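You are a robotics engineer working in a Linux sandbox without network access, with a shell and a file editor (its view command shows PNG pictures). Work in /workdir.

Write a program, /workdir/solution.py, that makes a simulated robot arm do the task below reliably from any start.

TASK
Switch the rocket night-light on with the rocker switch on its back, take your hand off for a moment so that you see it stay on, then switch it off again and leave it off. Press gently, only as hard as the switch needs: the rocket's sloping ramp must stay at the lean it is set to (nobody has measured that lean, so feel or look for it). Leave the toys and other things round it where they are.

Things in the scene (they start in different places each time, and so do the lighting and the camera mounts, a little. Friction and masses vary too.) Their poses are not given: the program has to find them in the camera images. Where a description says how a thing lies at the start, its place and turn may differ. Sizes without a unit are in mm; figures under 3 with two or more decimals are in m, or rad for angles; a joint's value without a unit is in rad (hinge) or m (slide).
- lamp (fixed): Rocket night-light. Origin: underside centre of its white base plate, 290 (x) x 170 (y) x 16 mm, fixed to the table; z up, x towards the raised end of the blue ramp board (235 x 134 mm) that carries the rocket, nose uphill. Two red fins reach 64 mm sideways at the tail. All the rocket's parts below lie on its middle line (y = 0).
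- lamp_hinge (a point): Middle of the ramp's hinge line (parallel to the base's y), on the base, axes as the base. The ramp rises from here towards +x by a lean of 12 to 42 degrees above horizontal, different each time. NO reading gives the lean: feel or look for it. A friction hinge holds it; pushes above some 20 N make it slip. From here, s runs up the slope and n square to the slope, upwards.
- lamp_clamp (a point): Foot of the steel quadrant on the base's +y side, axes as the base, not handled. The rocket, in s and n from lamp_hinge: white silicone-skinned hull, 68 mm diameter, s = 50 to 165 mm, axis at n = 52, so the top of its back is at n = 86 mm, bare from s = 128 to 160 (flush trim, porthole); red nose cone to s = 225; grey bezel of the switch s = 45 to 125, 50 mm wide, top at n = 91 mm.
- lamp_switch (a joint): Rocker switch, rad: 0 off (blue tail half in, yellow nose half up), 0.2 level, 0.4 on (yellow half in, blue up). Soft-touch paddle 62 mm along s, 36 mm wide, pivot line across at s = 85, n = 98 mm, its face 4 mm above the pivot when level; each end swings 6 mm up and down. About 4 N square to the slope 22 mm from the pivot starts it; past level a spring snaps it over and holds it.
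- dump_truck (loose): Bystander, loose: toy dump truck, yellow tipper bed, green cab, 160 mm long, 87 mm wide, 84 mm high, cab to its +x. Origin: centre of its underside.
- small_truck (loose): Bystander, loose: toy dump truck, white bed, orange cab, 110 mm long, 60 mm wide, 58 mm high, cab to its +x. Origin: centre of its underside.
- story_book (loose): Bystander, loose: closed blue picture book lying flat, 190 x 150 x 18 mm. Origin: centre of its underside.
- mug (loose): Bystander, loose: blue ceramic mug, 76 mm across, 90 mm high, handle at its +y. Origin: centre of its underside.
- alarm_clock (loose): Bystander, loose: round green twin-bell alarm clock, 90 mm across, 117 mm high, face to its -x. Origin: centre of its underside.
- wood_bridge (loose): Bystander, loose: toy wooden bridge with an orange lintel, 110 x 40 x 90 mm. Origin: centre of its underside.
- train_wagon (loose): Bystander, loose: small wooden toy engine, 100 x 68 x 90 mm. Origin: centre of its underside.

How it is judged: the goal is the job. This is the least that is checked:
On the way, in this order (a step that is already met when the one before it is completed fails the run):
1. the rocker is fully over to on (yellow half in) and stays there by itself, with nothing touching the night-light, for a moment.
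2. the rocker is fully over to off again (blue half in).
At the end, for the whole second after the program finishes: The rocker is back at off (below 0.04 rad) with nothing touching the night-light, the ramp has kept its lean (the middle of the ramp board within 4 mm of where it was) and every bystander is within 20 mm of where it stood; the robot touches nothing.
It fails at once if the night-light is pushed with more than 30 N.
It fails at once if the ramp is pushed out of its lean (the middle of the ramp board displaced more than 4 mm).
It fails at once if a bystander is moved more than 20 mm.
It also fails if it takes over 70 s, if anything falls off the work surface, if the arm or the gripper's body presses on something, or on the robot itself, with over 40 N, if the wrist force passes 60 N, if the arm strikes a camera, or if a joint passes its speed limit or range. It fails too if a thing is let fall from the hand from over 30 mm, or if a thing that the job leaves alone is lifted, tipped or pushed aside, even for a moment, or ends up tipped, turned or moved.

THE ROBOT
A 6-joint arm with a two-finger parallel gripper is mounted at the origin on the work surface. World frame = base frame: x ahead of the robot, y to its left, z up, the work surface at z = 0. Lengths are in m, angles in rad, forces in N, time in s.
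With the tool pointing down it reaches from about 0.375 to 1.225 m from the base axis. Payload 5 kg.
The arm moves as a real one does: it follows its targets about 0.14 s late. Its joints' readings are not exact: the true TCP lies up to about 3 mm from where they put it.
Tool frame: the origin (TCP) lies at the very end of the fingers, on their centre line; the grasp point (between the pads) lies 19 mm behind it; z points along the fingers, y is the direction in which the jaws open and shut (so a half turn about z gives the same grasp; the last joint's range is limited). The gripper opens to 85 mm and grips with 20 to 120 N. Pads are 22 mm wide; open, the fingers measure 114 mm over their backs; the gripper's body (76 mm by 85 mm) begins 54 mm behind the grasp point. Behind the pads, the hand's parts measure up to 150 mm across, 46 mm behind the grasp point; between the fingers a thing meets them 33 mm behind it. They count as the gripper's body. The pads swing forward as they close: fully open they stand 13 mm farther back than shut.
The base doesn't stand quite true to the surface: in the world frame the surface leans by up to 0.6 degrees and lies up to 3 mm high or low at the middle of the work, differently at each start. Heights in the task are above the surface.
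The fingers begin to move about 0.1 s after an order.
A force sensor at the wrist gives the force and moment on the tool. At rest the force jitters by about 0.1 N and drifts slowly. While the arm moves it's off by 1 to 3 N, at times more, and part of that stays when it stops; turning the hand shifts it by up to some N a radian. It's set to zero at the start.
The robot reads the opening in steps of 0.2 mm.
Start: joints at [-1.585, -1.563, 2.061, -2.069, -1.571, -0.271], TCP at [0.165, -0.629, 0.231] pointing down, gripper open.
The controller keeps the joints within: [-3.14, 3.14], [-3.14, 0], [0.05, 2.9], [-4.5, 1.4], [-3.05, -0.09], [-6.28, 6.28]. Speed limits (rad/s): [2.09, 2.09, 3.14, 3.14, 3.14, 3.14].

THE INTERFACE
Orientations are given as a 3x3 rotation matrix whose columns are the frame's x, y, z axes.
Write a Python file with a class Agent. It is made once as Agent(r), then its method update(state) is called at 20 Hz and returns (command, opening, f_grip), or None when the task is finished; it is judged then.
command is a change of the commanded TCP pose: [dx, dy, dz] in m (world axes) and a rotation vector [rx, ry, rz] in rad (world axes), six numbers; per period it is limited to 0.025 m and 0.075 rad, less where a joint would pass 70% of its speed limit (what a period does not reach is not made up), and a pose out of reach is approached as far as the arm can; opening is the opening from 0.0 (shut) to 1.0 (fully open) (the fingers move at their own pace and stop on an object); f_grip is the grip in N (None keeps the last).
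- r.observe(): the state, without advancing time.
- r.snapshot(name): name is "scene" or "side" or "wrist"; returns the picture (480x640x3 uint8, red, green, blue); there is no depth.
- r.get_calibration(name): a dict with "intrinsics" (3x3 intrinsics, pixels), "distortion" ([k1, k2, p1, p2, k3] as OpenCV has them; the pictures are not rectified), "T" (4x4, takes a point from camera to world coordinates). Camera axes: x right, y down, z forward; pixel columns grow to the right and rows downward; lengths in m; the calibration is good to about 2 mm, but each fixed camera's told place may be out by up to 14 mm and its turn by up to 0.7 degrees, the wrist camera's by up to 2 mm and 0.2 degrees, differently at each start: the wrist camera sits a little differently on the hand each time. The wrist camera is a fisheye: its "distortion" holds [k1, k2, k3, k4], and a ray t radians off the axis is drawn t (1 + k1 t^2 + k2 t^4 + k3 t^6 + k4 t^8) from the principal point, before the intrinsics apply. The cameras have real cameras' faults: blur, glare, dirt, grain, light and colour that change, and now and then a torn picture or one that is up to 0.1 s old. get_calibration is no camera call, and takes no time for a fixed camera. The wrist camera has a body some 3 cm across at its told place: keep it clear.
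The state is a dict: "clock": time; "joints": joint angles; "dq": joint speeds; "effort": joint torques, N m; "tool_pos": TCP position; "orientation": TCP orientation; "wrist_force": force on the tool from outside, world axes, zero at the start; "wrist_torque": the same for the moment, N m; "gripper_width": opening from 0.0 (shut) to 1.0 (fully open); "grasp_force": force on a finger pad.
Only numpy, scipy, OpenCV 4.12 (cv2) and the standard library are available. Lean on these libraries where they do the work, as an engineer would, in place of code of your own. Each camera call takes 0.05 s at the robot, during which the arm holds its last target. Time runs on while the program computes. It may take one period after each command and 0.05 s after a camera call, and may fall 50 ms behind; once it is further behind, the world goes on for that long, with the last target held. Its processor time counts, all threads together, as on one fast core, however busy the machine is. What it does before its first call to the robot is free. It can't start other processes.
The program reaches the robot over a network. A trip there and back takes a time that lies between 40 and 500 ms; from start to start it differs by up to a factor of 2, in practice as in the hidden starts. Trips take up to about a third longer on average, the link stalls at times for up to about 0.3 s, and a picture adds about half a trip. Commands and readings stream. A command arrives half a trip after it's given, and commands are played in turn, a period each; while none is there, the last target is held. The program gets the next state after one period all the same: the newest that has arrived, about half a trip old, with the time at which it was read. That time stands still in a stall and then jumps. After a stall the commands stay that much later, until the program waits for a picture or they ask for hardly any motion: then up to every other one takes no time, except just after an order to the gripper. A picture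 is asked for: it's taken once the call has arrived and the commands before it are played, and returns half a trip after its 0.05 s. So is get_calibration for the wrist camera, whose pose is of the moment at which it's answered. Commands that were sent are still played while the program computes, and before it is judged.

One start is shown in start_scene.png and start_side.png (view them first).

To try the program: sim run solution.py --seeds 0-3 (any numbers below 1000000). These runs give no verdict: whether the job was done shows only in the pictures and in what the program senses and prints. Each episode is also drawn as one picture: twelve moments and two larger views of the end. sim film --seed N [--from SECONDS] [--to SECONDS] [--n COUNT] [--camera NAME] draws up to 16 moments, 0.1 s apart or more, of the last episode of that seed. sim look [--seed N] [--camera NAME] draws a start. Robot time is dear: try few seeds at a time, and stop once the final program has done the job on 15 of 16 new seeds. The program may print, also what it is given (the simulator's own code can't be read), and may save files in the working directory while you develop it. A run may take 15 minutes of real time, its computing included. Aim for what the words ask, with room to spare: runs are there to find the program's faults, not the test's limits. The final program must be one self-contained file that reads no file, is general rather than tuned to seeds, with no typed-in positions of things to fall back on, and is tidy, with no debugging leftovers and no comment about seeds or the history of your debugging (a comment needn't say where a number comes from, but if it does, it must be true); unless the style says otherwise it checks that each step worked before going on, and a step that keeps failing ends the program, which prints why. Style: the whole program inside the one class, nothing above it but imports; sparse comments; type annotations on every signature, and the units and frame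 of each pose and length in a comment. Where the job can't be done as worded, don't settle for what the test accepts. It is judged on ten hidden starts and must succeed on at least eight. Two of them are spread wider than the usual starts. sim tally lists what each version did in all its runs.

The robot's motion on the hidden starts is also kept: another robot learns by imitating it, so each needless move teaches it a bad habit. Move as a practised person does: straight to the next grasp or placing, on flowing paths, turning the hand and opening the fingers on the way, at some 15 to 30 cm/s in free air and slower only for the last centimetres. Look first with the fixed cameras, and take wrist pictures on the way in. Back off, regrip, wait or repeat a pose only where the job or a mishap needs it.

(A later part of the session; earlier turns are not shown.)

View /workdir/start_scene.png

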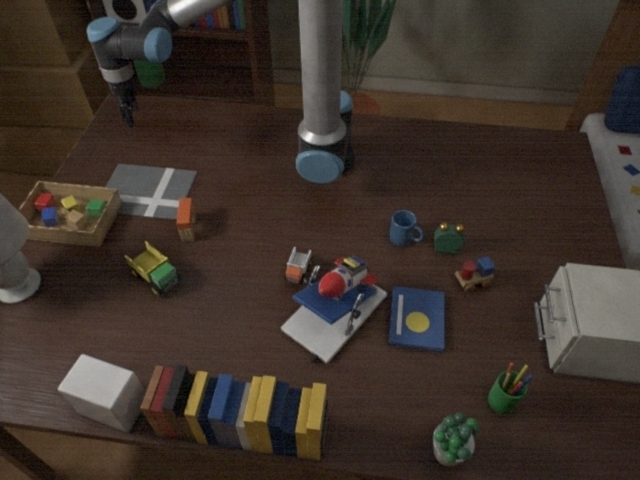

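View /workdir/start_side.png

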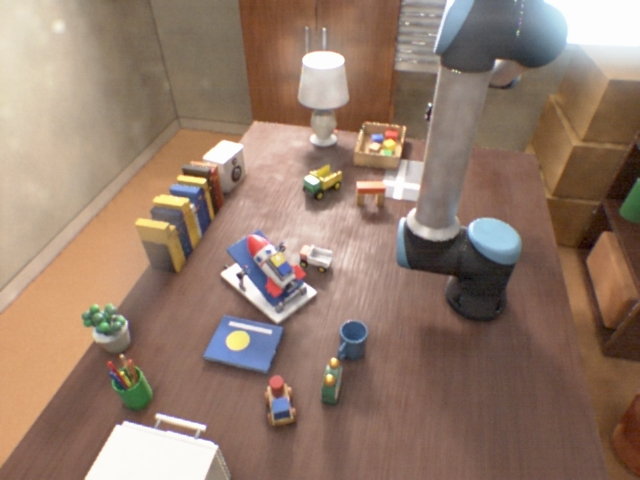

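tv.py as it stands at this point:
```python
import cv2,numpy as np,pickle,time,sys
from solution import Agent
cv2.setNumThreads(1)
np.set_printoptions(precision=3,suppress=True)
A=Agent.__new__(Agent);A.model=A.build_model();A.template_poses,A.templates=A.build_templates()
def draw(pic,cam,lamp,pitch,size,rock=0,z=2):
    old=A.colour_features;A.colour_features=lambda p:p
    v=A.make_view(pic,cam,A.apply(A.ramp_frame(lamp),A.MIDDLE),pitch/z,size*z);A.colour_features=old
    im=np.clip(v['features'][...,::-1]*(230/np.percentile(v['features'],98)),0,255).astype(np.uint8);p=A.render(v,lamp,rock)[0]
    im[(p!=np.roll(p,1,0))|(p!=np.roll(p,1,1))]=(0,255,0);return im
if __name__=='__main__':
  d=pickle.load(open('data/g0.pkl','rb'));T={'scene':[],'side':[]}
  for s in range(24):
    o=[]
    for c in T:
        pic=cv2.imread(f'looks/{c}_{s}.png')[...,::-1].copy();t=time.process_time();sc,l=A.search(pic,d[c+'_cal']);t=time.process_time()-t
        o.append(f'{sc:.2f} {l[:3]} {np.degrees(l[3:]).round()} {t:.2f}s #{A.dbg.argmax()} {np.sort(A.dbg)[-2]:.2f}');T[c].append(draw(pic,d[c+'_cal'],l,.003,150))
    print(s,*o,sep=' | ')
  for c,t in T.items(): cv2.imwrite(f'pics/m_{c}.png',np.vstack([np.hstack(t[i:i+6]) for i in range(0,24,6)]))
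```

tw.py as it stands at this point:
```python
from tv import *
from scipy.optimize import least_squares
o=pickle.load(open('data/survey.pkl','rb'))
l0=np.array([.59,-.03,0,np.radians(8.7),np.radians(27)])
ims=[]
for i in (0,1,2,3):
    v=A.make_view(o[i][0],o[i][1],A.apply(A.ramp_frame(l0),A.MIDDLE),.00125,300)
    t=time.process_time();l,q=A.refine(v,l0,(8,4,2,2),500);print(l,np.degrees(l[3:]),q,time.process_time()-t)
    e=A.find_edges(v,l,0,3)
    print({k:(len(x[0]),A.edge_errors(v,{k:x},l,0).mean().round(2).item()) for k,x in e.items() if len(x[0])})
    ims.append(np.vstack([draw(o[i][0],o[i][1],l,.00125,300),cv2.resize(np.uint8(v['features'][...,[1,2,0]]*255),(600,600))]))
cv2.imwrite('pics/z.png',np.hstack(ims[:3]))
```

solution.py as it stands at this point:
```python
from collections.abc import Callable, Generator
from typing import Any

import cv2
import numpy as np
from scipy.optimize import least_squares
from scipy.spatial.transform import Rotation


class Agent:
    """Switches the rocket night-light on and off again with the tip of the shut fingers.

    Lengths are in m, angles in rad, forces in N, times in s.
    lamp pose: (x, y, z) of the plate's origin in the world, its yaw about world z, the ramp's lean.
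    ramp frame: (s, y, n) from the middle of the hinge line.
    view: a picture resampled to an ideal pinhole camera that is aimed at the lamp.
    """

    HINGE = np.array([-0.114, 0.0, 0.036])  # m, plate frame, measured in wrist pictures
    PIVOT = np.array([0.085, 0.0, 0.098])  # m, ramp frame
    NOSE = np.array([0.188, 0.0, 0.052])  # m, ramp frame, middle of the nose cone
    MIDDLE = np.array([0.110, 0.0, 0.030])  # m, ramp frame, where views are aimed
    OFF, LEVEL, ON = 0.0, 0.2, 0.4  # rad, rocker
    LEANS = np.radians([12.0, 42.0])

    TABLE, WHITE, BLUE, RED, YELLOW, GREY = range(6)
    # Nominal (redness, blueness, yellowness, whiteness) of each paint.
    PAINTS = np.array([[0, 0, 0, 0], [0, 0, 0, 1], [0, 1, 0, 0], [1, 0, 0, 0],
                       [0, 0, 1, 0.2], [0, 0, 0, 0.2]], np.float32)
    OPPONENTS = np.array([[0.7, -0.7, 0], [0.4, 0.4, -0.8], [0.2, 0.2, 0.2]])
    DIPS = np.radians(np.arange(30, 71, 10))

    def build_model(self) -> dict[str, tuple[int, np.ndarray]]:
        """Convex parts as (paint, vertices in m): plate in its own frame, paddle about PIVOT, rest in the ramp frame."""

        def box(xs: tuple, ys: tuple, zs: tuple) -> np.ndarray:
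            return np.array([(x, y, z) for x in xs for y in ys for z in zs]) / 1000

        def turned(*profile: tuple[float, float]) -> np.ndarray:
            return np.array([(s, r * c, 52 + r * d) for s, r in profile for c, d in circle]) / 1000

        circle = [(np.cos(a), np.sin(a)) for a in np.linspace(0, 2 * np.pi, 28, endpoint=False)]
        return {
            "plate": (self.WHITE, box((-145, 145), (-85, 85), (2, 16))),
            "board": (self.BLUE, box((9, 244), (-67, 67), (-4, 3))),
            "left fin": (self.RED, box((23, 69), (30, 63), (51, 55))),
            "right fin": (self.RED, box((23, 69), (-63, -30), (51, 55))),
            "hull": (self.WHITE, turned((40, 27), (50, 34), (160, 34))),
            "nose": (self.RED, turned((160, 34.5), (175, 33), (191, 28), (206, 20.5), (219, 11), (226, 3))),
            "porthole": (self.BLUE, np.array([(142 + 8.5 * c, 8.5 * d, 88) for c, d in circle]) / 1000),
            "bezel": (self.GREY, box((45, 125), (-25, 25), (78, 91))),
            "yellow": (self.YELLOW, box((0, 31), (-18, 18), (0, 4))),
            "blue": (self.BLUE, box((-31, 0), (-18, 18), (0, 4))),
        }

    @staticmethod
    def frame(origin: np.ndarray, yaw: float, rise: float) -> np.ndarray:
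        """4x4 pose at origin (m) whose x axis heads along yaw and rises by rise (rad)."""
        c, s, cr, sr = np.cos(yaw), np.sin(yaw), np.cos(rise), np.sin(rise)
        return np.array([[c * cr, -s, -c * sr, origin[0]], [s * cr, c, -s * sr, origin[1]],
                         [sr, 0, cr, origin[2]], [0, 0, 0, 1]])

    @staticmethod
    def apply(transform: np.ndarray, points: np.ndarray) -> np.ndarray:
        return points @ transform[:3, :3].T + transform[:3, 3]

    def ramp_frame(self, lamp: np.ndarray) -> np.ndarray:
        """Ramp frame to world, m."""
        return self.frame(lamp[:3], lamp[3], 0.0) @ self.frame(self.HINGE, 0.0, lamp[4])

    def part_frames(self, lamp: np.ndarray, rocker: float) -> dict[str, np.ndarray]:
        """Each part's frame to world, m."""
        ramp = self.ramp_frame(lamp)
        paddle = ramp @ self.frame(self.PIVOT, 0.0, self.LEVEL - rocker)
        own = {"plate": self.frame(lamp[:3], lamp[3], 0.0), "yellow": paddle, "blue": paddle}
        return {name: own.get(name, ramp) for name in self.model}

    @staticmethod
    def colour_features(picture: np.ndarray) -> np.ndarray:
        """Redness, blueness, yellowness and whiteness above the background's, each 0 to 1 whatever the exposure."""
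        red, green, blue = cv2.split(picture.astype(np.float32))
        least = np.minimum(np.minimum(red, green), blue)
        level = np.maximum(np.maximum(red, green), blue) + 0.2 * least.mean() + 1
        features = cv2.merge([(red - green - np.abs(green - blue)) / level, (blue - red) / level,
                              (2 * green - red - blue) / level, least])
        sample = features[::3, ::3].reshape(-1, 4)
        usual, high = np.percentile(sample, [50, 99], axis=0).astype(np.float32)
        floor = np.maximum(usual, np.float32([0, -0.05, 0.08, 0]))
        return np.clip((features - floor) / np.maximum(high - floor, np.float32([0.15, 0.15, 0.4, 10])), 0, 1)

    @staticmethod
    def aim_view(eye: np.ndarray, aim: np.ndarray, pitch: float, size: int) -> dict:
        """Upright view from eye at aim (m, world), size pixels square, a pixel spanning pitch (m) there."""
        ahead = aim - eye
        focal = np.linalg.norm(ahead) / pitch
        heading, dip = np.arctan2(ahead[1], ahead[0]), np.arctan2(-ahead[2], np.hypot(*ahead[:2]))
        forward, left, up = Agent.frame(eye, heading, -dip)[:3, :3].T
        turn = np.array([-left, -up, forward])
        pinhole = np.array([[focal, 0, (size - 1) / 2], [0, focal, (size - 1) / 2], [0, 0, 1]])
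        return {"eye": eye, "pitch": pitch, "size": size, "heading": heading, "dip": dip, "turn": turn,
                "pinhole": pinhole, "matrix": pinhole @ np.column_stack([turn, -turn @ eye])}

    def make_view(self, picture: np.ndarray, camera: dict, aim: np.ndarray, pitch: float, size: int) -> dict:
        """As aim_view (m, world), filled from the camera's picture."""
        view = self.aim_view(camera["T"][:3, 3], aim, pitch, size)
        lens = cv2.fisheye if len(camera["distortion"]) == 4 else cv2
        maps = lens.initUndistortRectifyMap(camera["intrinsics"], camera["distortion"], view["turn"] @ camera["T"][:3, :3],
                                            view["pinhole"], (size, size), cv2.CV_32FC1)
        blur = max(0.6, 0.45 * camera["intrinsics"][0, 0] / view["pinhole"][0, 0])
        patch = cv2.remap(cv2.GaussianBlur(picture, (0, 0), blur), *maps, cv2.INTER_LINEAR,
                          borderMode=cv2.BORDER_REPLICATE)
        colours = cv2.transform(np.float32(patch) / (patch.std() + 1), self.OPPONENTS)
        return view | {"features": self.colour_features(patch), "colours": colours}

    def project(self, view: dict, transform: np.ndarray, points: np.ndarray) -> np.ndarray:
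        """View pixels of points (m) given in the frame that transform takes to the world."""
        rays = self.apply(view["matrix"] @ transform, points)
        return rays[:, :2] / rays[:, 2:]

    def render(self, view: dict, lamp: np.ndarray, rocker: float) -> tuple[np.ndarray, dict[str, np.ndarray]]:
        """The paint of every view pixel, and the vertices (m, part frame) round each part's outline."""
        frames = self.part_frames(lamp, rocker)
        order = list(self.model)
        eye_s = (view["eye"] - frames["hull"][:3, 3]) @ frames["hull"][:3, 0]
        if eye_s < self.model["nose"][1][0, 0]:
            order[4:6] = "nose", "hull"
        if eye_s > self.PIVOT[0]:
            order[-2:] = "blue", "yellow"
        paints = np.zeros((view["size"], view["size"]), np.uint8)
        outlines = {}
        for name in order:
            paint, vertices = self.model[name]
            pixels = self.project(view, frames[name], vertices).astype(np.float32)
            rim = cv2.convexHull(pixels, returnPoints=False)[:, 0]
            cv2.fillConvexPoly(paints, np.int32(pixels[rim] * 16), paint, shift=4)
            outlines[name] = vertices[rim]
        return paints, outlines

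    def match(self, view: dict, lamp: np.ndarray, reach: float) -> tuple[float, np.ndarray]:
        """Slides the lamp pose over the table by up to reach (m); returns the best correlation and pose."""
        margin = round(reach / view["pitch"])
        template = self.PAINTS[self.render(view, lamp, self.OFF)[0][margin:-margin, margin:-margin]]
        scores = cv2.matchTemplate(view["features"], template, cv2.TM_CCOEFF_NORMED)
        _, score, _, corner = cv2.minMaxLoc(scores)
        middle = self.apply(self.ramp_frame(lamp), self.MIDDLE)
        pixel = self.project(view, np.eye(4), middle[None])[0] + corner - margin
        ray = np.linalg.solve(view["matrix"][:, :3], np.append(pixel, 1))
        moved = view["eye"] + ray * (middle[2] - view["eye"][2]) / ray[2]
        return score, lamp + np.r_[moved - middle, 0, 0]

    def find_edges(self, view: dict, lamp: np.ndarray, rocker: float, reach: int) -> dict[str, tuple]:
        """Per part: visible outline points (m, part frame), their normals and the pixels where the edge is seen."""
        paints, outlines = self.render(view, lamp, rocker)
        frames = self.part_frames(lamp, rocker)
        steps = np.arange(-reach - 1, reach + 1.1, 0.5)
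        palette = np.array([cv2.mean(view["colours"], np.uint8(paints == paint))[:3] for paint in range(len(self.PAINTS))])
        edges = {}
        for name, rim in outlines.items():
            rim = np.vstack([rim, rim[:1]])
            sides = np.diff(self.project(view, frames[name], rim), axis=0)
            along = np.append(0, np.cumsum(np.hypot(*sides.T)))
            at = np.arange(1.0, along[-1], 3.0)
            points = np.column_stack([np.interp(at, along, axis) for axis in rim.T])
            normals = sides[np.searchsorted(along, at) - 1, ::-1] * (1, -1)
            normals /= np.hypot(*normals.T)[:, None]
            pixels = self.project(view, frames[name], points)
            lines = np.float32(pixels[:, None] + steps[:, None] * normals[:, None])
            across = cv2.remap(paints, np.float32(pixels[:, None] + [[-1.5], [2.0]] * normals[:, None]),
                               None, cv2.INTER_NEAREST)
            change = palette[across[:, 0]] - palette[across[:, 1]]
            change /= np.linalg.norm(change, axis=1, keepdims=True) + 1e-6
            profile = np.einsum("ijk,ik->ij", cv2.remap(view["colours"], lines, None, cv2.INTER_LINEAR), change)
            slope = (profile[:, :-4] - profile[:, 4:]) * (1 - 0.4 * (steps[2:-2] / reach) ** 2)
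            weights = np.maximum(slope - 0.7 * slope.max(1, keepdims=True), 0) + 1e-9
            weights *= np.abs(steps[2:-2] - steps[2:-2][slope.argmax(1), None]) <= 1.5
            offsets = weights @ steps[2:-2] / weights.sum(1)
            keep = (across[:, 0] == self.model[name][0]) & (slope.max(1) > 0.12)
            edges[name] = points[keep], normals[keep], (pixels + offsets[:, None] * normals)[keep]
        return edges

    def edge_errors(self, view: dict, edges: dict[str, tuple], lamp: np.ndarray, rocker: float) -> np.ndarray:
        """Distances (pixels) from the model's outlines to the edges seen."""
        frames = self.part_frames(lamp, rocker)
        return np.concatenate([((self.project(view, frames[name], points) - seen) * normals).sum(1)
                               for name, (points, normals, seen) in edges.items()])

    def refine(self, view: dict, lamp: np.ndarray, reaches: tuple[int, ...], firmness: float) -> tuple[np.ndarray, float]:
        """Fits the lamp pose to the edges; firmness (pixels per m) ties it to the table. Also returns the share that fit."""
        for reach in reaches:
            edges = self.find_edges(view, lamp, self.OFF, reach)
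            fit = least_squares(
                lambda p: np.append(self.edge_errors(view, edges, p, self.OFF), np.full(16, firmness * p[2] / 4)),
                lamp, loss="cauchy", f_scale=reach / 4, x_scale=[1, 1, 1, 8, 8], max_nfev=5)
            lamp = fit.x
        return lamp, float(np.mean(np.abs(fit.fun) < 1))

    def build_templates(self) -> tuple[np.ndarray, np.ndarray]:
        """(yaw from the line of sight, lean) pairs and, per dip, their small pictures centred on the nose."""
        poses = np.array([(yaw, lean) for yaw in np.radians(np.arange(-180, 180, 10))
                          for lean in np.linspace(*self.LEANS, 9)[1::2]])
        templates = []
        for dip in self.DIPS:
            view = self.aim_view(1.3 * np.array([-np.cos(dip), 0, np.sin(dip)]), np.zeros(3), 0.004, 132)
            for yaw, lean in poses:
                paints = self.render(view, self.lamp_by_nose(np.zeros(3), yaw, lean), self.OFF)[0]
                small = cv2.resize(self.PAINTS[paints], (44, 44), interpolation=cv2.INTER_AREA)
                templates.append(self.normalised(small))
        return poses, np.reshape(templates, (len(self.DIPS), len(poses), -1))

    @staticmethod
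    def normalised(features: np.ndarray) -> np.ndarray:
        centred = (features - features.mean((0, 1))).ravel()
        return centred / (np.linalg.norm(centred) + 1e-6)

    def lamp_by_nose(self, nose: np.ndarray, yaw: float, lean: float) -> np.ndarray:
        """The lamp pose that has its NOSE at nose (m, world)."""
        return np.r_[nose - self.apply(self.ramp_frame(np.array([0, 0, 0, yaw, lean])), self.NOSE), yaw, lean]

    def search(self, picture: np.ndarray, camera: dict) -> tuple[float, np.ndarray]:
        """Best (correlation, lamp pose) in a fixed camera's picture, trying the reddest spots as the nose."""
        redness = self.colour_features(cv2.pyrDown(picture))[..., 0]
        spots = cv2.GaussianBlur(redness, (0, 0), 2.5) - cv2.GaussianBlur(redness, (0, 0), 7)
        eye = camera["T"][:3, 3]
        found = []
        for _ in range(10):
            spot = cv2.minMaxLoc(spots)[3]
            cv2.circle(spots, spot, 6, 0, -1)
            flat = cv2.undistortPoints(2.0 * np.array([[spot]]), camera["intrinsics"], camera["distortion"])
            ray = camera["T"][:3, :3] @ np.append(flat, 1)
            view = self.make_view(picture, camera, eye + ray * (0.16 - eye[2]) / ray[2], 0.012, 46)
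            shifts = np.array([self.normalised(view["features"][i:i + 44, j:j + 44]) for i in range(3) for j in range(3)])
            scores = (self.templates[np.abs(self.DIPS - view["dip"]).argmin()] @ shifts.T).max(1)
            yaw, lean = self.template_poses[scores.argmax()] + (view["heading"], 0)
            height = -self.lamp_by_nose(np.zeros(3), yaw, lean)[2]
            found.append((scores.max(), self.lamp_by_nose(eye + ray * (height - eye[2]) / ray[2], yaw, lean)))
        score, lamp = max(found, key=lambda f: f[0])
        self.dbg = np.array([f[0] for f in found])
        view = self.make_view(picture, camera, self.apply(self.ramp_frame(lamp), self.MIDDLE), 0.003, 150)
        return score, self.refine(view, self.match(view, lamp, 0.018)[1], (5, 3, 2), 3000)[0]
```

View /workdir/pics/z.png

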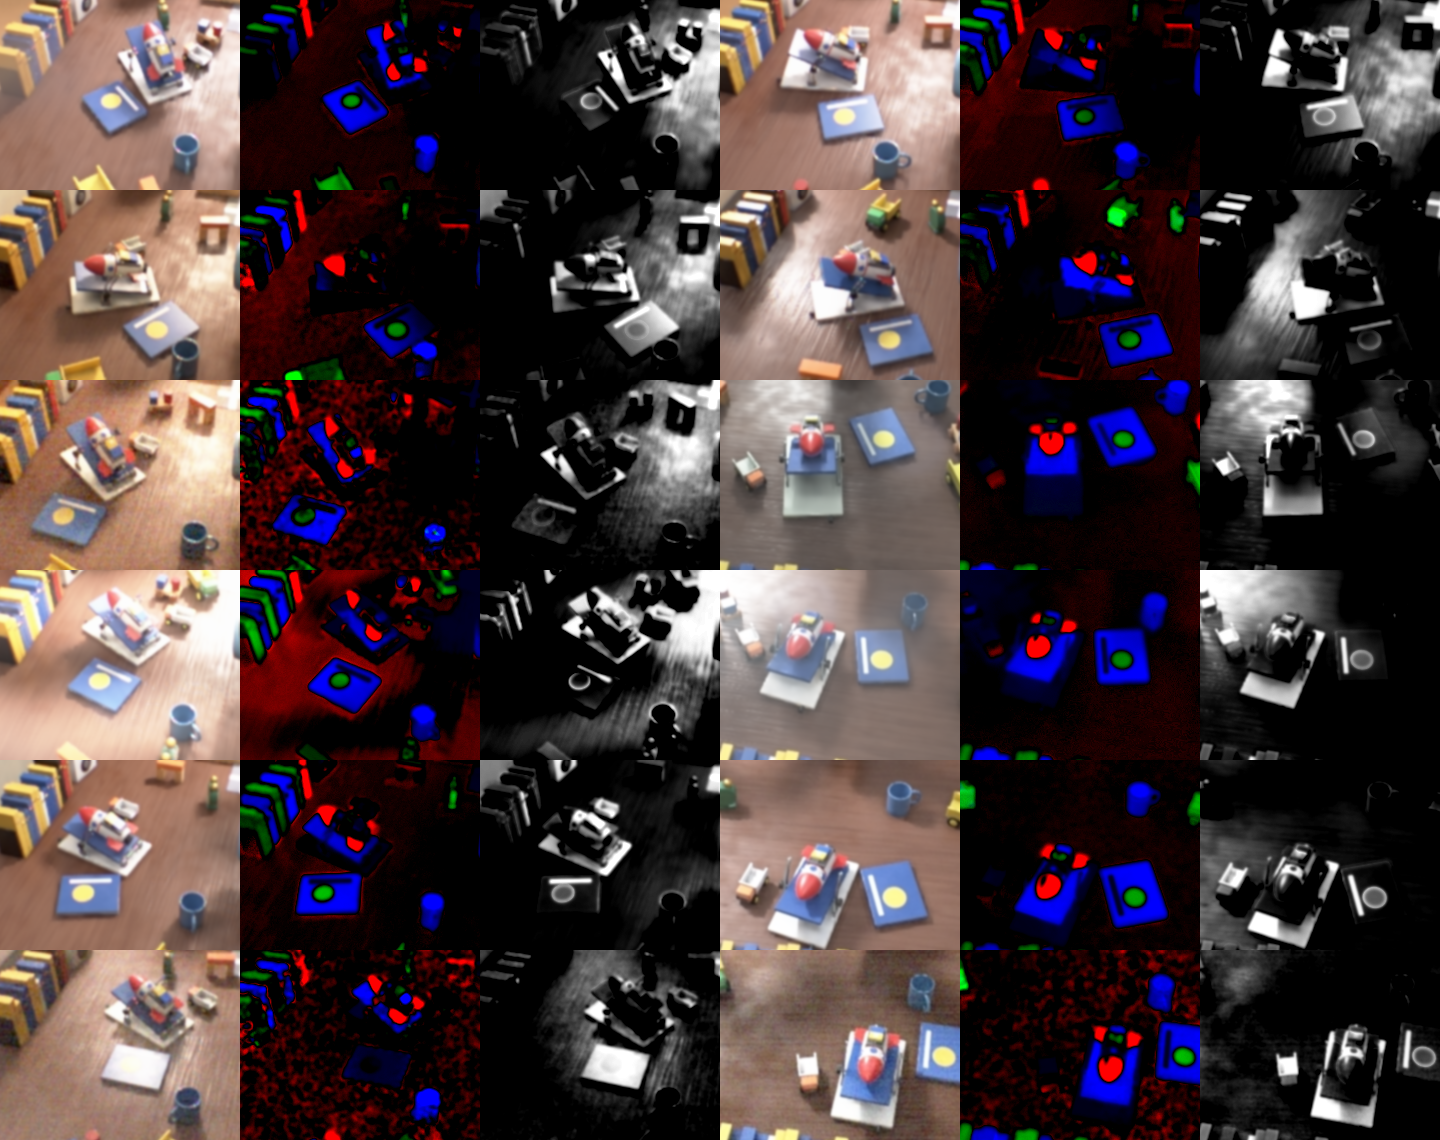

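```bash
cd /workdir; cat > solution.py <<'E'
from collections.abc import Callable, Generator

import cv2
import numpy as np
from numpy.lib.stride_tricks import sliding_window_view
from scipy.optimize import least_squares
from scipy.spatial.transform import Rotation


class Agent:
    """Switches the rocket night-light on and off again with the front edge of the shut fingertips.

    Lengths are in m, angles in rad, forces in N and times in s, unless a comment says otherwise.
    lamp pose: the plate's origin (x, y, z) in the world frame, its yaw about world z, the ramp's lean.
    ramp frame: (s, y, n) from the middle of the hinge line.
    view: a picture resampled to an upright pinhole camera that is aimed at the lamp.
    """

    PERIOD = 0.05  # s
    GRIP = 40.0  # N
    HINGE = np.array([-0.114, 0.0, 0.036])  # m, plate frame, measured in wrist pictures
    PIVOT = np.array([0.085, 0.0, 0.098])  # m, ramp frame
    NOSE = np.array([0.188, 0.0, 0.052])  # m, ramp frame, middle of the nose cone
    MIDDLE = np.array([0.110, 0.0, 0.030])  # m, ramp frame, where views are aimed
    LOOKOUT = np.array([0.085, 0.0, 0.175])  # m, ramp frame, fingertip edge for the first wrist picture
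    TIP = np.array([0.011, 0.0, 0.0])  # m, tool frame, the fingertip edge that presses
    LEVER = 0.023  # m along s, from the pivot to where the paddle is pressed
    FACE = 0.102  # m along n, the paddle's face when level
    OFF, LEVEL, ON = 0.0, 0.2, 0.4  # rad, rocker
    LEANS = np.radians([12.0, 42.0])  # rad, least and greatest

    TABLE, WHITE, BLUE, RED, YELLOW, GREY = range(6)
    # Nominal redness, blueness, yellowness and whiteness of each paint.
    PAINTS = np.float32([[0, 0, 0, 0], [0, 0, 0, 1], [0, 1, 0, 0], [1, 0, 0, 0], [0, 0, 1, 0.2], [0, 0, 0, 0.2]])
    FEATURE_WEIGHTS = np.array([0.35, 0.3, 0.1, 0.25])
    OPPONENTS = np.array([[0.7, -0.7, 0], [0.4, 0.4, -0.8], [0.2, 0.2, 0.2]])
    DIPS = np.radians(np.arange(30, 71, 10))  # rad below horizontal, lines of sight of the templates

    def __init__(self, r: object) -> None:
        cv2.setNumThreads(1)
        self.model = self.build_model()
        self.template_poses, self.templates = self.build_templates()
        self.robot = r
        self.state = r.observe()
        self.position = np.array(self.state["tool_pos"])  # m, world, commanded TCP
        self.orientation = np.array(self.state["orientation"])  # tool to world, commanded
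        self.lamp = np.zeros(5)
        self.steps = self.job()

    def update(self, state: dict) -> tuple[np.ndarray, float, float] | None:
        self.state = state
        try:
            return next(self.steps), 0.0, self.GRIP
        except StopIteration:
            return None
        except RuntimeError as reason:
            print(f"Giving up: {reason}")
            return None

    # The job

    def job(self) -> Generator:
        self.lamp = self.locate()
        yield from self.swing_to_lookout()
        yield from self.sight()
        yield from self.switch(self.ON)
        yield from self.switch(self.OFF)
        print("Done: the light was seen to stay on and is off again.")

    def locate(self) -> np.ndarray:
        """Rough lamp pose from the fixed cameras; a find counts for more where the other camera agrees."""
        cameras = [self.robot.get_calibration(name) for name in ("scene", "side")]
        for _ in range(3):
            pictures = [self.robot.snapshot(name) for name in ("scene", "side")]
            score, lamp = self.locate_in(pictures, cameras)
            if score > 0.55:
                self.report(f"Fixed cameras (score {score:.2f})", lamp)
                return lamp
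        raise RuntimeError("the fixed cameras do not show the night-light")

    def sight(self) -> Generator:
        """Corrects the lamp pose with a wrist picture."""
        for _ in range(4):
            yield from self.settle()
            picture, camera = self.robot.snapshot("wrist"), self.robot.get_calibration("wrist")
            score, share, lamp = self.sight_in(picture, camera, self.lamp)
            self.report(f"Wrist camera (score {score:.2f}, {share:.0%} of edges fit)", lamp)
            if score > 0.5 and share > 0.5 and abs(lamp[2]) < 0.015:
                self.lamp = lamp
                return
        raise RuntimeError("the wrist camera does not show the night-light clearly")

    def switch(self, goal: float) -> Generator:
        """Presses the rocker over to goal (rad), takes the hand off and looks whether it stays there."""
        name, side = ("on", 1) if goal == self.ON else ("off", -1)
        s = self.PIVOT[0] + side * self.LEVER  # m, ramp frame
        for attempt in range(3):
            yield from self.press(s)
            if goal == self.ON:
                yield from self.glide([(s, 0, 0.125), (0.075, 0, 0.135), (self.PIVOT[0] - self.LEVER, 0, 0.130)], 0.15)
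            else:
                yield from self.glide([(s, 0, 0.170)], 0.2)
            yield from self.settle()
            picture, camera = self.robot.snapshot("wrist"), self.robot.get_calibration("wrist")
            rocker = self.rocker_in(picture, camera, self.lamp)
            print(f"Rocker seen at {rocker:.2f} rad after pressing it {name}")
            return
        raise RuntimeError(f"the rocker does not stay {name}")

    def press(self, s: float) -> Generator:
        ramp = self.ramp_frame(self.lamp)
        normal = ramp[:3, 2]
        yield from self.glide([(s, 0, 0.128), (s, 0, 0.117)], 0.15, 0.008)
        n = 0.117
        forces = []
        zero = None
        while n > 0.096:
            n -= 0.008 * self.PERIOD
            yield self.command(*self.tool_pose((s, 0, n)))
            forces.append(self.state["wrist_force"] @ normal)
            if len(forces) > 10 and forces[-1] - np.median(forces[6:11]) > 6:
                break

    @staticmethod
    def report(source: str, lamp: np.ndarray) -> None:
        yaw, lean = np.degrees(lamp[3:])
        print(f"{source}: lamp at {np.round(lamp[:3], 4)} m, yaw {yaw:.1f} deg, lean {lean:.1f} deg")

    # Motion

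    def tool_pose(self, tip: tuple | np.ndarray) -> tuple[np.ndarray, np.ndarray]:
        """TCP position (m, world) and orientation that put the fingertip edge at tip (m, ramp frame).

        The hand tilts only part of the way with the ramp: square to a steep one, the wrist would be out of reach.
        """
        tilt = 0.6 * np.clip(self.lamp[4] - self.LEANS[0], 0, np.ptp(self.LEANS))
        orientation = self.frame(np.zeros(3), self.lamp[3], tilt)[:3, :3] * (1, -1, -1)
        return self.apply(self.ramp_frame(self.lamp), np.asarray(tip)) - orientation @ self.TIP, orientation

    def command(self, position: np.ndarray, orientation: np.ndarray) -> np.ndarray:
        """The change that takes the commanded TCP to this pose (m, world)."""
        change = np.r_[position - self.position, Rotation.from_matrix(orientation @ self.orientation.T).as_rotvec()]
        self.position, self.orientation = position, orientation
        return change

    def follow(self, path: np.ndarray, orientation: np.ndarray, speed: float, end_speed: float = 0.0) -> Generator:
        """Runs the TCP along path (m, world) at up to speed (m/s), turning to orientation on the way."""
        along = np.append(0, np.cumsum(np.linalg.norm(np.diff(path, axis=0), axis=1)))
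        start = self.orientation
        turn = Rotation.from_matrix(orientation @ start.T).as_rotvec()
        cruise = max(along[-1] / speed, np.linalg.norm(turn) / 0.8)  # s
        ease = min(0.7, 2.0 * np.sqrt(along[-1]) + 0.05)  # s
        times = np.arange(self.PERIOD / 2, max(cruise, ease) + ease, self.PERIOD)
        rise = np.sin(np.pi / 2 * np.minimum(times / ease, 1)) ** 2
        creep = end_speed * self.PERIOD * rise * (1 - rise[::-1])
        strides = rise * rise[::-1]
        strides = creep + strides * max(along[-1] - creep.sum(), 1e-6) / strides.sum()
        for share in np.cumsum(strides) / strides.sum():
            position = np.array([np.interp(share * along[-1], along, axis) for axis in path.T])
            yield self.command(position, Rotation.from_rotvec(share * turn).as_matrix() @ start)

    def swing_to_lookout(self) -> Generator:
        """One arc round the robot's base, high enough to clear the rocket's nose."""
        goal, orientation = self.tool_pose(self.LOOKOUT)
        ends = np.array([(np.hypot(x, y), np.arctan2(y, x), z) for x, y, z in (self.position, goal)])
        radius, bearing, height = np.linspace(*ends, 100).T
        height += 0.06 * np.sin(np.pi * np.linspace(0, 1, 100) ** 2)
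        yield from self.follow(np.column_stack([radius * np.cos(bearing), radius * np.sin(bearing), height]),
                               orientation, 0.28)

    def glide(self, tips: list[tuple], speed: float, end_speed: float = 0.0) -> Generator:
        """Takes the fingertip edge along a Bezier curve with control points tips (m, ramp frame); speeds in m/s."""
        poses = [self.tool_pose(tip) for tip in tips]
        points = np.array([self.position] + [position for position, _ in poses])[:, None]
        share = np.linspace(0, 1, 60)[:, None]
        while len(points) > 1:
            points = points[:-1] * (1 - share) + points[1:] * share
        yield from self.follow(points[0], poses[-1][1], speed, end_speed)

    def settle(self) -> Generator:
        """Holds until the arm has caught up with its target."""
        for _ in range(60):
            if np.linalg.norm(self.state["tool_pos"] - self.position) < 0.001:
                return
            yield np.zeros(6)
        raise RuntimeError("the arm does not reach its target")

    # The lamp's shape

    def build_model(self) -> dict[str, tuple[int, np.ndarray]]:
        """Convex parts in drawing order, as (paint, vertices in m). The sizes below are in mm.

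        The plate is in its own frame, the paddle's halves are about PIVOT, the rest is in the ramp frame.
        """
        circle = [(np.cos(a), np.sin(a)) for a in np.linspace(0, 2 * np.pi, 28, endpoint=False)]

        def box(xs: tuple, ys: tuple, zs: tuple) -> np.ndarray:
            return np.array([(x, y, z) for x in xs for y in ys for z in zs]) / 1000

        def turned(*profile: tuple[float, float]) -> np.ndarray:
            return np.array([(s, r * c, 52 + r * d) for s, r in profile for c, d in circle]) / 1000

        return {
            "plate": (self.WHITE, box((-145, 145), (-85, 85), (2, 16))),
            "board": (self.BLUE, box((9, 244), (-67, 67), (-4, 3))),
            "left fin": (self.RED, box((23, 69), (30, 63), (51, 55))),
            "right fin": (self.RED, box((23, 69), (-63, -30), (51, 55))),
            "hull": (self.WHITE, turned((40, 27), (50, 34), (160, 34))),
            "nose": (self.RED, turned((160, 34.5), (175, 33), (191, 28), (206, 20.5), (219, 11), (226, 3))),
            "porthole": (self.BLUE, np.array([(142 + 8.5 * c, 8.5 * d, 88) for c, d in circle]) / 1000),
            "bezel": (self.GREY, box((45, 125), (-25, 25), (78, 91))),
            "yellow": (self.YELLOW, box((0, 31), (-18, 18), (0, 4))),
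            "blue": (self.BLUE, box((-31, 0), (-18, 18), (0, 4))),
        }

    @staticmethod
    def frame(origin: np.ndarray, yaw: float, rise: float) -> np.ndarray:
        """4x4 pose at origin (m, parent frame) whose x axis heads along yaw and rises by rise (rad)."""
        c, s, cr, sr = np.cos(yaw), np.sin(yaw), np.cos(rise), np.sin(rise)
        return np.array([[c * cr, -s, -c * sr, origin[0]], [s * cr, c, -s * sr, origin[1]],
                         [sr, 0, cr, origin[2]], [0, 0, 0, 1]])

    @staticmethod
    def apply(transform: np.ndarray, points: np.ndarray) -> np.ndarray:
        return points @ transform[:3, :3].T + transform[:3, 3]

    def ramp_frame(self, lamp: np.ndarray) -> np.ndarray:
        """Ramp frame to world, m."""
        return self.frame(lamp[:3], lamp[3], 0.0) @ self.frame(self.HINGE, 0.0, lamp[4])

    def part_frames(self, lamp: np.ndarray, rocker: float) -> dict[str, np.ndarray]:
        """Each part's frame to world, m."""
        ramp = self.ramp_frame(lamp)
        paddle = ramp @ self.frame(self.PIVOT, 0.0, self.LEVEL - rocker)
        own = {"plate": self.frame(lamp[:3], lamp[3], 0.0), "yellow": paddle, "blue": paddle}
        return {name: own.get(name, ramp) for name in self.model}

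    def nose_offset(self, yaw: float, lean: float) -> np.ndarray:
        """From the plate's origin to NOSE, m, world axes."""
        return self.apply(self.ramp_frame(np.array([0, 0, 0, yaw, lean])), self.NOSE)

    # Views

    def aim_view(self, eye: np.ndarray, aim: np.ndarray, pitch: float, size: int) -> dict:
        """Empty view from eye at aim (m, world), size pixels square, a pixel spanning pitch (m) at aim."""
        ahead = aim - eye
        focal = np.linalg.norm(ahead) / pitch
        heading, dip = np.arctan2(ahead[1], ahead[0]), np.arctan2(-ahead[2], np.hypot(*ahead[:2]))
        forward, left, up = self.frame(eye, heading, -dip)[:3, :3].T
        turn = np.array([-left, -up, forward])
        pinhole = np.array([[focal, 0, (size - 1) / 2], [0, focal, (size - 1) / 2], [0, 0, 1]])
        return {"eye": eye, "size": size, "heading": heading, "dip": dip, "turn": turn, "pinhole": pinhole,
                "matrix": pinhole @ np.column_stack([turn, -turn @ eye])}

    def make_view(self, picture: np.ndarray, camera: dict, aim: np.ndarray, pitch: float, size: int) -> dict:
        """As aim_view (m, world), filled from the camera's picture."""
        view = self.aim_view(camera["T"][:3, 3], aim, pitch, size)
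        lens = cv2.fisheye if len(camera["distortion"]) == 4 else cv2
        maps = lens.initUndistortRectifyMap(camera["intrinsics"], camera["distortion"],
                                            view["turn"] @ camera["T"][:3, :3], view["pinhole"], (size, size),
                                            cv2.CV_32FC1)
        blur = max(0.6, 0.4 * camera["intrinsics"][0, 0] / view["pinhole"][0, 0])
        patch = cv2.remap(cv2.GaussianBlur(picture, (0, 0), blur), *maps, cv2.INTER_LINEAR,
                          borderMode=cv2.BORDER_REPLICATE)
        return view | {"patch": patch, "colours": cv2.transform(np.float32(patch / (patch.std() + 1)), self.OPPONENTS)}

    def project(self, view: dict, transform: np.ndarray, points: np.ndarray) -> np.ndarray:
        """View pixels of points (m) given in the frame that transform takes to the world."""
        rays = self.apply(view["matrix"] @ transform, points)
        return rays[:, :2] / rays[:, 2:]

    @staticmethod
    def back_project(view: dict, pixel: np.ndarray, height: float) -> np.ndarray:
        """The point (m, world) at this height (m) that the view shows at pixel."""
        ray = np.linalg.solve(view["matrix"][:, :3], np.append(pixel, 1))
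        return view["eye"] + ray * (height - view["eye"][2]) / ray[2]

    def render(self, view: dict, lamp: np.ndarray, rocker: float) -> tuple[np.ndarray, dict[str, np.ndarray]]:
        """The paint of every view pixel, and the vertices (m, part frame) round each part's outline."""
        frames = self.part_frames(lamp, rocker)
        order = list(self.model)
        eye_s = (view["eye"] - frames["hull"][:3, 3]) @ frames["hull"][:3, 0]
        if eye_s < self.model["nose"][1][0, 0]:
            order[4:6] = "nose", "hull"
        if eye_s > self.PIVOT[0]:
            order[-2:] = "blue", "yellow"
        paints = np.zeros((view["size"], view["size"]), np.uint8)
        outlines = {}
        for name in order:
            paint, vertices = self.model[name]
            pixels = np.float32(self.project(view, frames[name], vertices))
            rim = cv2.convexHull(pixels, returnPoints=False)[:, 0]
            cv2.fillConvexPoly(paints, np.int32(pixels[rim] * 16), paint, shift=4)
            outlines[name] = vertices[rim]
        return paints, outlines

    # Finding the lamp by its colours

    @staticmethod
    def colour_features(picture: np.ndarray) -> np.ndarray:
        """Redness, blueness, yellowness and whiteness above the background's, each 0 to 1 whatever the exposure."""
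        red, green, blue = cv2.split(np.float32(picture))
        least = np.minimum(np.minimum(red, green), blue)
        level = np.maximum(np.maximum(red, green), blue) + 0.2 * least.mean() + 1
        features = cv2.merge([(red - green - np.abs(green - blue)) / level, (blue - red) / level,
                              (2 * green - red - blue) / level, least])
        usual, high = np.percentile(features[::2, ::2], [50, 99.5], axis=(0, 1))
        floor = np.maximum(usual, [0, -0.05, 0.08, 0])
        return np.float32(np.clip((features - floor) / np.maximum(high - floor, [0.15, 0.15, 0.3, 10]), 0, 1))

    def make_template(self, paints: np.ndarray, shrink: int) -> np.ndarray:
        """Rows of the four features, normalised within the lamp and a rim round it, and a row of that mask."""
        small = cv2.resize(self.PAINTS[paints], None, fx=1 / shrink, fy=1 / shrink, interpolation=cv2.INTER_AREA)
        mask = cv2.dilate(np.float32(small.any(2)), np.ones((3, 3))).ravel()
        rows = small.reshape(-1, 4).T
        rows = (rows - (rows @ mask / mask.sum())[:, None]) * mask
        return np.vstack([rows / (np.linalg.norm(rows, axis=1, keepdims=True) + 1e-6), mask])

    def build_templates(self) -> tuple[np.ndarray, np.ndarray]:
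        """(yaw from the line of sight, lean) pairs in rad and, per dip, their templates centred on the nose."""
        poses = np.array([(yaw, lean) for yaw in np.radians(np.arange(-180, 180, 10))
                          for lean in np.linspace(*self.LEANS, 9)[1::2]])
        templates = []
        for dip in self.DIPS:
            view = self.aim_view(1.3 * np.array([-np.cos(dip), 0, np.sin(dip)]), np.zeros(3), 0.003, 168)
            templates.append([self.make_template(self.render(view, np.r_[-self.nose_offset(*pose), pose], self.OFF)[0], 4)
                              for pose in poses])
        return poses, np.ascontiguousarray(np.swapaxes(templates, 1, 2))

    def match(self, view: dict, templates: np.ndarray) -> tuple[float, int, np.ndarray]:
        """Best masked correlation of templates (row, template, pixel): its score, index and centre in the view."""
        size = round(np.sqrt(templates.shape[2]))
        windows = sliding_window_view(self.colour_features(view["patch"]), (size, size), (0, 1))
        shifts = len(windows)
        windows = windows.transpose(2, 3, 4, 0, 1).reshape(4, size * size, -1)
        masks = templates[4]
        areas = masks.sum(1, keepdims=True)
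        spread = masks @ windows ** 2 - (masks @ windows) ** 2 / areas + 0.001 * areas
        scores = np.tensordot(self.FEATURE_WEIGHTS, templates[:4] @ windows / np.sqrt(spread), 1)
        index, row, column = np.unravel_index(scores.argmax(), (len(scores), shifts, shifts))
        return float(scores.max()), int(index), np.array([column, row]) + (size - 1) / 2

    def search(self, picture: np.ndarray, camera: dict) -> list[tuple[float, np.ndarray]]:
        """A (score, lamp pose) for each of the reddest spots in a fixed camera's picture, taken as the nose."""
        redness = self.colour_features(cv2.pyrDown(picture))[..., 0]
        spots = cv2.GaussianBlur(redness, (0, 0), 2.5) - cv2.GaussianBlur(redness, (0, 0), 7)
        eye = camera["T"][:3, 3]
        usual_height = self.nose_offset(0.0, self.LEANS.mean())[2]
        finds = []
        for _ in range(12):
            spot = cv2.minMaxLoc(spots)[3]
            cv2.circle(spots, spot, 6, 0, -1)
            flat = cv2.undistortPoints(2.0 * np.array([[spot]]), camera["intrinsics"], camera["distortion"])
            ray = camera["T"][:3, :3] @ np.append(flat, 1)
            view = self.make_view(picture, camera, eye + ray * (usual_height - eye[2]) / ray[2], 0.012, 44)
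            score, index, centre = self.match(view, self.templates[np.abs(self.DIPS - view["dip"]).argmin()])
            yaw, lean = self.template_poses[index] + (view["heading"], 0)
            offset = self.nose_offset(yaw, lean)
            finds.append((score, np.r_[self.back_project(view, centre, offset[2]) - offset, yaw, lean]))
        return finds

    def locate_in(self, pictures: list[np.ndarray], cameras: list[dict]) -> tuple[float, np.ndarray]:
        """Summed score and lamp pose of the best find in two fixed cameras' pictures."""
        first, second = ([(*find, picture, camera) for find in self.search(picture, camera)]
                         for picture, camera in zip(pictures, cameras))
        pairs = [[a, b] for a in first for b in second
                 if np.linalg.norm(a[1][:2] - b[1][:2]) < 0.08 and np.cos(a[1][3] - b[1][3]) > 0.85]
        best = max(pairs + [[find] for find in first + second], key=lambda group: sum(find[0] for find in group))
        lamps = []
        for _, lamp, picture, camera in best:
            view = self.make_view(picture, camera, self.apply(self.ramp_frame(lamp), self.MIDDLE), 0.003, 150)
            lamps.append(self.refine(view, lamp, (6, 3, 2), 3000)[0])
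        scores = np.array([find[0] for find in best])
        lamp = np.average(lamps, 0, scores ** 2)
        lamp[3] = np.angle(scores ** 2 @ np.exp(1j * np.array(lamps)[:, 3]))
        lamp[4] = np.clip(lamp[4], *self.LEANS)
        return scores.sum(), lamp

    def sight_in(self, picture: np.ndarray, camera: dict, lamp: np.ndarray) -> tuple[float, float, np.ndarray]:
        """From a wrist picture and a rough lamp pose: the colour score, the share of edges that fit, the lamp pose."""
        middle = self.apply(self.ramp_frame(lamp), self.MIDDLE)
        paints = self.render(self.aim_view(camera["T"][:3, 3], middle, 0.002, 156), lamp, self.OFF)[0]
        view = self.make_view(picture, camera, middle, 0.006, 72)
        score, _, centre = self.match(view, self.make_template(paints, 3)[:, None])
        moved = self.back_project(view, centre, middle[2])
        view = self.make_view(picture, camera, moved, 0.00125, 300)
        lamp, share = self.refine(view, lamp + np.r_[moved - middle, 0, 0], (12, 7, 4, 2), 500)
        return score, share, lamp

    # Fitting the lamp to its edges

    def find_edges(self, view: dict, lamp: np.ndarray, rocker: float, reach: int) -> dict[str, tuple]:
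        """Per part: visible outline points (m, part frame), their normals, and the edge pixels found within reach."""
        paints, outlines = self.render(view, lamp, rocker)
        frames = self.part_frames(lamp, rocker)
        palette = np.array([cv2.mean(view["colours"], np.uint8(paints == paint))[:3]
                            for paint in range(len(self.PAINTS))])
        steps = np.arange(-reach - 1, reach + 1.1, 0.5)
        inner = steps[2:-2]
        edges = {}
        for name, rim in outlines.items():
            rim = np.vstack([rim, rim[:1]])
            sides = np.diff(self.project(view, frames[name], rim), axis=0)
            along = np.append(0, np.cumsum(np.hypot(*sides.T)))
            at = np.arange(0.5, along[-1], 3.0)
            points = np.column_stack([np.interp(at, along, axis) for axis in rim.T])
            normals = sides[np.searchsorted(along, at) - 1, ::-1] * (1, -1)
            normals /= np.hypot(*normals.T)[:, None]
            pixels = self.project(view, frames[name], points)
            inside, outside = cv2.remap(paints, np.float32(pixels + [[[-1.5]], [[2.0]]] * normals), None,
                                        cv2.INTER_NEAREST)
            change = palette[inside] - palette[outside]
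            change /= np.linalg.norm(change, axis=1, keepdims=True) + 1e-6
            lines = np.float32(pixels[:, None] + steps[:, None] * normals[:, None])
            profile = np.einsum("ijk,ik->ij", cv2.remap(view["colours"], lines, None, cv2.INTER_LINEAR), change)
            slope = (profile[:, :-4] - profile[:, 4:]) * (1 - 0.4 * (inner / reach) ** 2)
            weights = np.maximum(slope - 0.7 * slope.max(1, keepdims=True), 0) + 1e-9
            weights *= np.abs(inner - inner[slope.argmax(1), None]) <= 1.5
            seen = pixels + (weights @ inner / weights.sum(1))[:, None] * normals
            keep = (inside == self.model[name][0]) & (slope.max(1) > 0.12)
            edges[name] = points[keep], normals[keep], seen[keep]
        return edges

    def edge_errors(self, view: dict, edges: dict[str, tuple], lamp: np.ndarray, rocker: float) -> np.ndarray:
        """Distances in pixels from the model's outlines to the edges found."""
        frames = self.part_frames(lamp, rocker)
        return np.concatenate([((self.project(view, frames[name], points) - seen) * normals).sum(1)
                               for name, (points, normals, seen) in edges.items()])

    def refine(self, view: dict, lamp: np.ndarray, reaches: tuple[int, ...], tie: float) -> tuple[np.ndarray, float]:
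        """The lamp pose fitted to the edges, held near z = 0 by tie (pixels per m), and the share of edges that fit."""

        def errors(pose: np.ndarray) -> np.ndarray:
            return np.append(self.edge_errors(view, edges, pose, self.OFF), np.full(16, tie * pose[2] / 4))

        for reach in reaches:
            edges = self.find_edges(view, lamp, self.OFF, reach)
            lamp = least_squares(errors, lamp, loss="cauchy", f_scale=reach / 4, x_scale=[1, 1, 1, 8, 8], max_nfev=5).x
        return lamp, float(np.mean(np.abs(errors(lamp)) < 1))

    def rocker_in(self, picture: np.ndarray, camera: dict, lamp: np.ndarray) -> float:
        return 0.0
E
cat > tv.py <<'E'
import cv2,numpy as np,pickle,time,sys
from solution import Agent
np.set_printoptions(precision=3,suppress=True)
class R:
    def observe(s): return pickle.load(open('data/g0.pkl','rb'))['st']
A=Agent(R())
def draw(pic,cam,lamp,pitch,size,rock=0,z=2,aim=None):
    v=A.make_view(pic,cam,A.apply(A.ramp_frame(lamp),A.MIDDLE if aim is None else aim),pitch/z,size*z)
    im=np.clip(v['patch'][...,::-1]*(230/np.percentile(v['patch'],98)),0,255).astype(np.uint8)
    if rock is not None:
        p=A.render(v,lamp,rock)[0];im[(p!=np.roll(p,1,0))|(p!=np.roll(p,1,1))]=(0,255,0)
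    return im
if __name__=='__main__':
  d=pickle.load(open('data/g0.pkl','rb'));C=('scene','side');cams=[d[c+'_cal'] for c in C]
  for s in range(24):
    pics=[cv2.imread(f'looks/{c}_{s}.png')[...,::-1].copy() for c in C];t=time.process_time();sc,l=A.locate_in(pics,cams);t=time.process_time()-t
    o=[]
    for p,c in zip(pics,cams):
        f=A.search(p,c);g=[np.linalg.norm(x[1][:2]-l[:2])<.07 for x in f]
        o.append('true %.2f #%d false %.2f'%(*max([(x[0],i) for i,(x,k) in enumerate(zip(f,g)) if k]+[(0,-1)]),max(x[0] for x,k in zip(f,g) if not k)))
    print(s,f'{sc:.2f} {l[:3]} {np.degrees(l[3:]).round()} {t:.2f}s',*o,sep=' | ')
  o=pickle.load(open('data/survey.pkl','rb'));rng=np.random.default_rng(0)
  for k in range(12):
    l0=np.array([.592,-.03,0,.15,.517])+rng.uniform(-1,1,5)*[.035,.035,0,.12,.12];t=time.process_time();sc,sh,l=A.sight_in(*o[1+k%2][:2],l0)
    print(round(sc,2),round(sh,2),l,A.apply(A.ramp_frame(l),A.PIVOT)*1e3,time.process_time()-t)
E
OMP_NUM_THREADS=1 python3 tv.py
```

```text
0 | 1.60 [ 0.683 -0.072 -0.   ] [-9. 35.] 0.28s | true 0.83 #1 false 0.39 | true 0.77 #0 false 0.33
1 | 1.43 [ 0.59  -0.031 -0.   ] [ 7. 28.] 0.23s | true 0.66 #1 false 0.41 | true 0.77 #0 false 0.35
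2 | 1.47 [ 0.571 -0.108 -0.   ] [-51.  28.] 0.23s | true 0.82 #1 false 0.31 | true 0.66 #3 false 0.34
3 | 1.15 [ 0.654  0.045 -0.   ] [26. 13.] 0.20s | true 0.75 #1 false 0.45 | true 0.40 #0 false 0.36
4 | 1.42 [ 0.724 -0.019 -0.   ] [-38.  29.] 0.23s | true 0.78 #1 false 0.44 | true 0.64 #2 false 0.36
5 | 1.35 [ 0.69   0.156 -0.   ] [-5. 12.] 0.20s | true 0.71 #0 false 0.36 | true 0.63 #1 false 0.35
6 | 1.53 [ 0.657  0.042 -0.   ] [-4. 40.] 0.24s | true 0.89 #1 false 0.43 | true 0.64 #0 false 0.36
7 | 1.42 [ 0.702 -0.101 -0.   ] [ 3. 26.] 0.23s | true 0.80 #2 false 0.39 | true 0.62 #1 false 0.37
8 | 1.55 [ 0.675  0.137 -0.   ] [24. 38.] 0.21s | true 0.82 #6 false 0.35 | true 0.73 #0 false 0.36
9 | 1.48 [ 0.66   0.028 -0.   ] [24. 33.] 0.21s | true 0.79 #1 false 0.37 | true 0.69 #0 false 0.33
10 | 1.45 [ 0.715 -0.074 -0.   ] [-17.  26.] 0.22s | true 0.78 #1 false 0.36 | true 0.67 #0 false 0.35
11 | 1.36 [ 0.668 -0.114 -0.   ] [-31.  21.] 0.22s | true 0.80 #2 false 0.48 | true 0.56 #1 false 0.33
12 | 1.47 [ 0.585 -0.083 -0.   ] [-12.  15.] 0.19s | true 0.70 #0 false 0.39 | true 0.77 #0 false 0.40
13 | 1.31 [ 0.727 -0.003 -0.   ] [-15.  12.] 0.19s | true 0.67 #1 false 0.34 | true 0.64 #2 false 0.34
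14 | 1.44 [ 0.624 -0.111 -0.   ] [-9. 29.] 0.23s | true 0.76 #1 false 0.40 | true 0.68 #0 false 0.44
15 | 1.57 [ 0.683  0.165 -0.   ] [-34.  28.] 0.19s | true 0.80 #1 false 0.39 | true 0.77 #1 false 0.31
16 | 1.38 [ 0.621  0.053 -0.   ] [ 4. 30.] 0.19s | true 0.74 #1 false 0.38 | true 0.65 #0 false 0.34
17 | 1.38 [ 0.604 -0.124 -0.   ] [-27.  17.] 0.17s | true 0.77 #1 false 0.37 | true 0.61 #3 false 0.38
18 | 1.54 [ 0.687  0.11  -0.   ] [-8. 40.] 0.21s | true 0.84 #1 false 0.47 | true 0.69 #0 false 0.36
19 | 1.38 [ 0.753 -0.06  -0.   ] [ 9. 32.] 0.26s | true 0.76 #1 false 0.40 | true 0.63 #0 false 0.36
20 | 1.49 [ 0.608  0.052 -0.   ] [-9. 22.] 0.20s | true 0.79 #1 false 0.35 | true 0.70 #0 false 0.37
21 | 1.37 [ 0.69  0.11 -0.  ] [-24.  29.] 0.23s | true 0.71 #0 false 0.42 | true 0.66 #0 false 0.33
22 | 1.45 [ 0.592  0.064 -0.   ] [25. 23.] 0.21s | true 0.79 #1 false 0.31 | true 0.66 #0 false 0.37
23 | 1.55 [ 0.676  0.14  -0.   ] [-11.  32.] 0.22s | true 0.84 #1 false 0.39 | true 0.70 #0 false 0.35
0.64 0.94 [ 0.592 -0.029  0.     0.148  0.514] [504.931 -41.566 163.453] 2.3909876310000016
0.74 0.95 [ 0.592 -0.029  0.     0.148  0.514] [504.561 -41.576 163.457] 0.09177007499999945
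0.66 0.95 [ 0.592 -0.029  0.     0.148  0.514] [504.933 -41.556 163.419] 0.08623310200000134
0.72 0.94 [ 0.592 -0.029  0.     0.148  0.514] [504.555 -41.574 163.437] 0.07791111599999923
0.67 0.94 [ 0.592 -0.029  0.     0.148  0.514] [504.944 -41.558 163.431] 0.0941056610000004
0.71 0.94 [ 0.592 -0.029  0.     0.148  0.514] [504.558 -41.581 163.444] 0.07542953499999783
0.74 0.95 [ 0.592 -0.029  0.     0.148  0.514] [504.94  -41.545 163.404] 0.06625455000000002
0.7 0.93 [ 0.592 -0.029  0.     0.148  0.514] [504.549 -41.57  163.468] 0.05824690300000057
0.76 0.95 [ 0.592 -0.029  0.     0.148  0.514] [504.93  -41.555 163.4  ] 0.09151506399999931
0.67 0.94 [ 0.592 -0.029  0.     0.148  0.514] [504.549 -41.569 163.481] 0.0750654130000008
0.63 0.94 [ 0.592 -0.029  0.     0.148  0.514] [504.914 -41.546 163.394] 0.07659320300000161
0.71 0.94 [ 0.592 -0.029  0.     0.148  0.514] [504.552 -41.57  163.473] 0.11195059299999954
```

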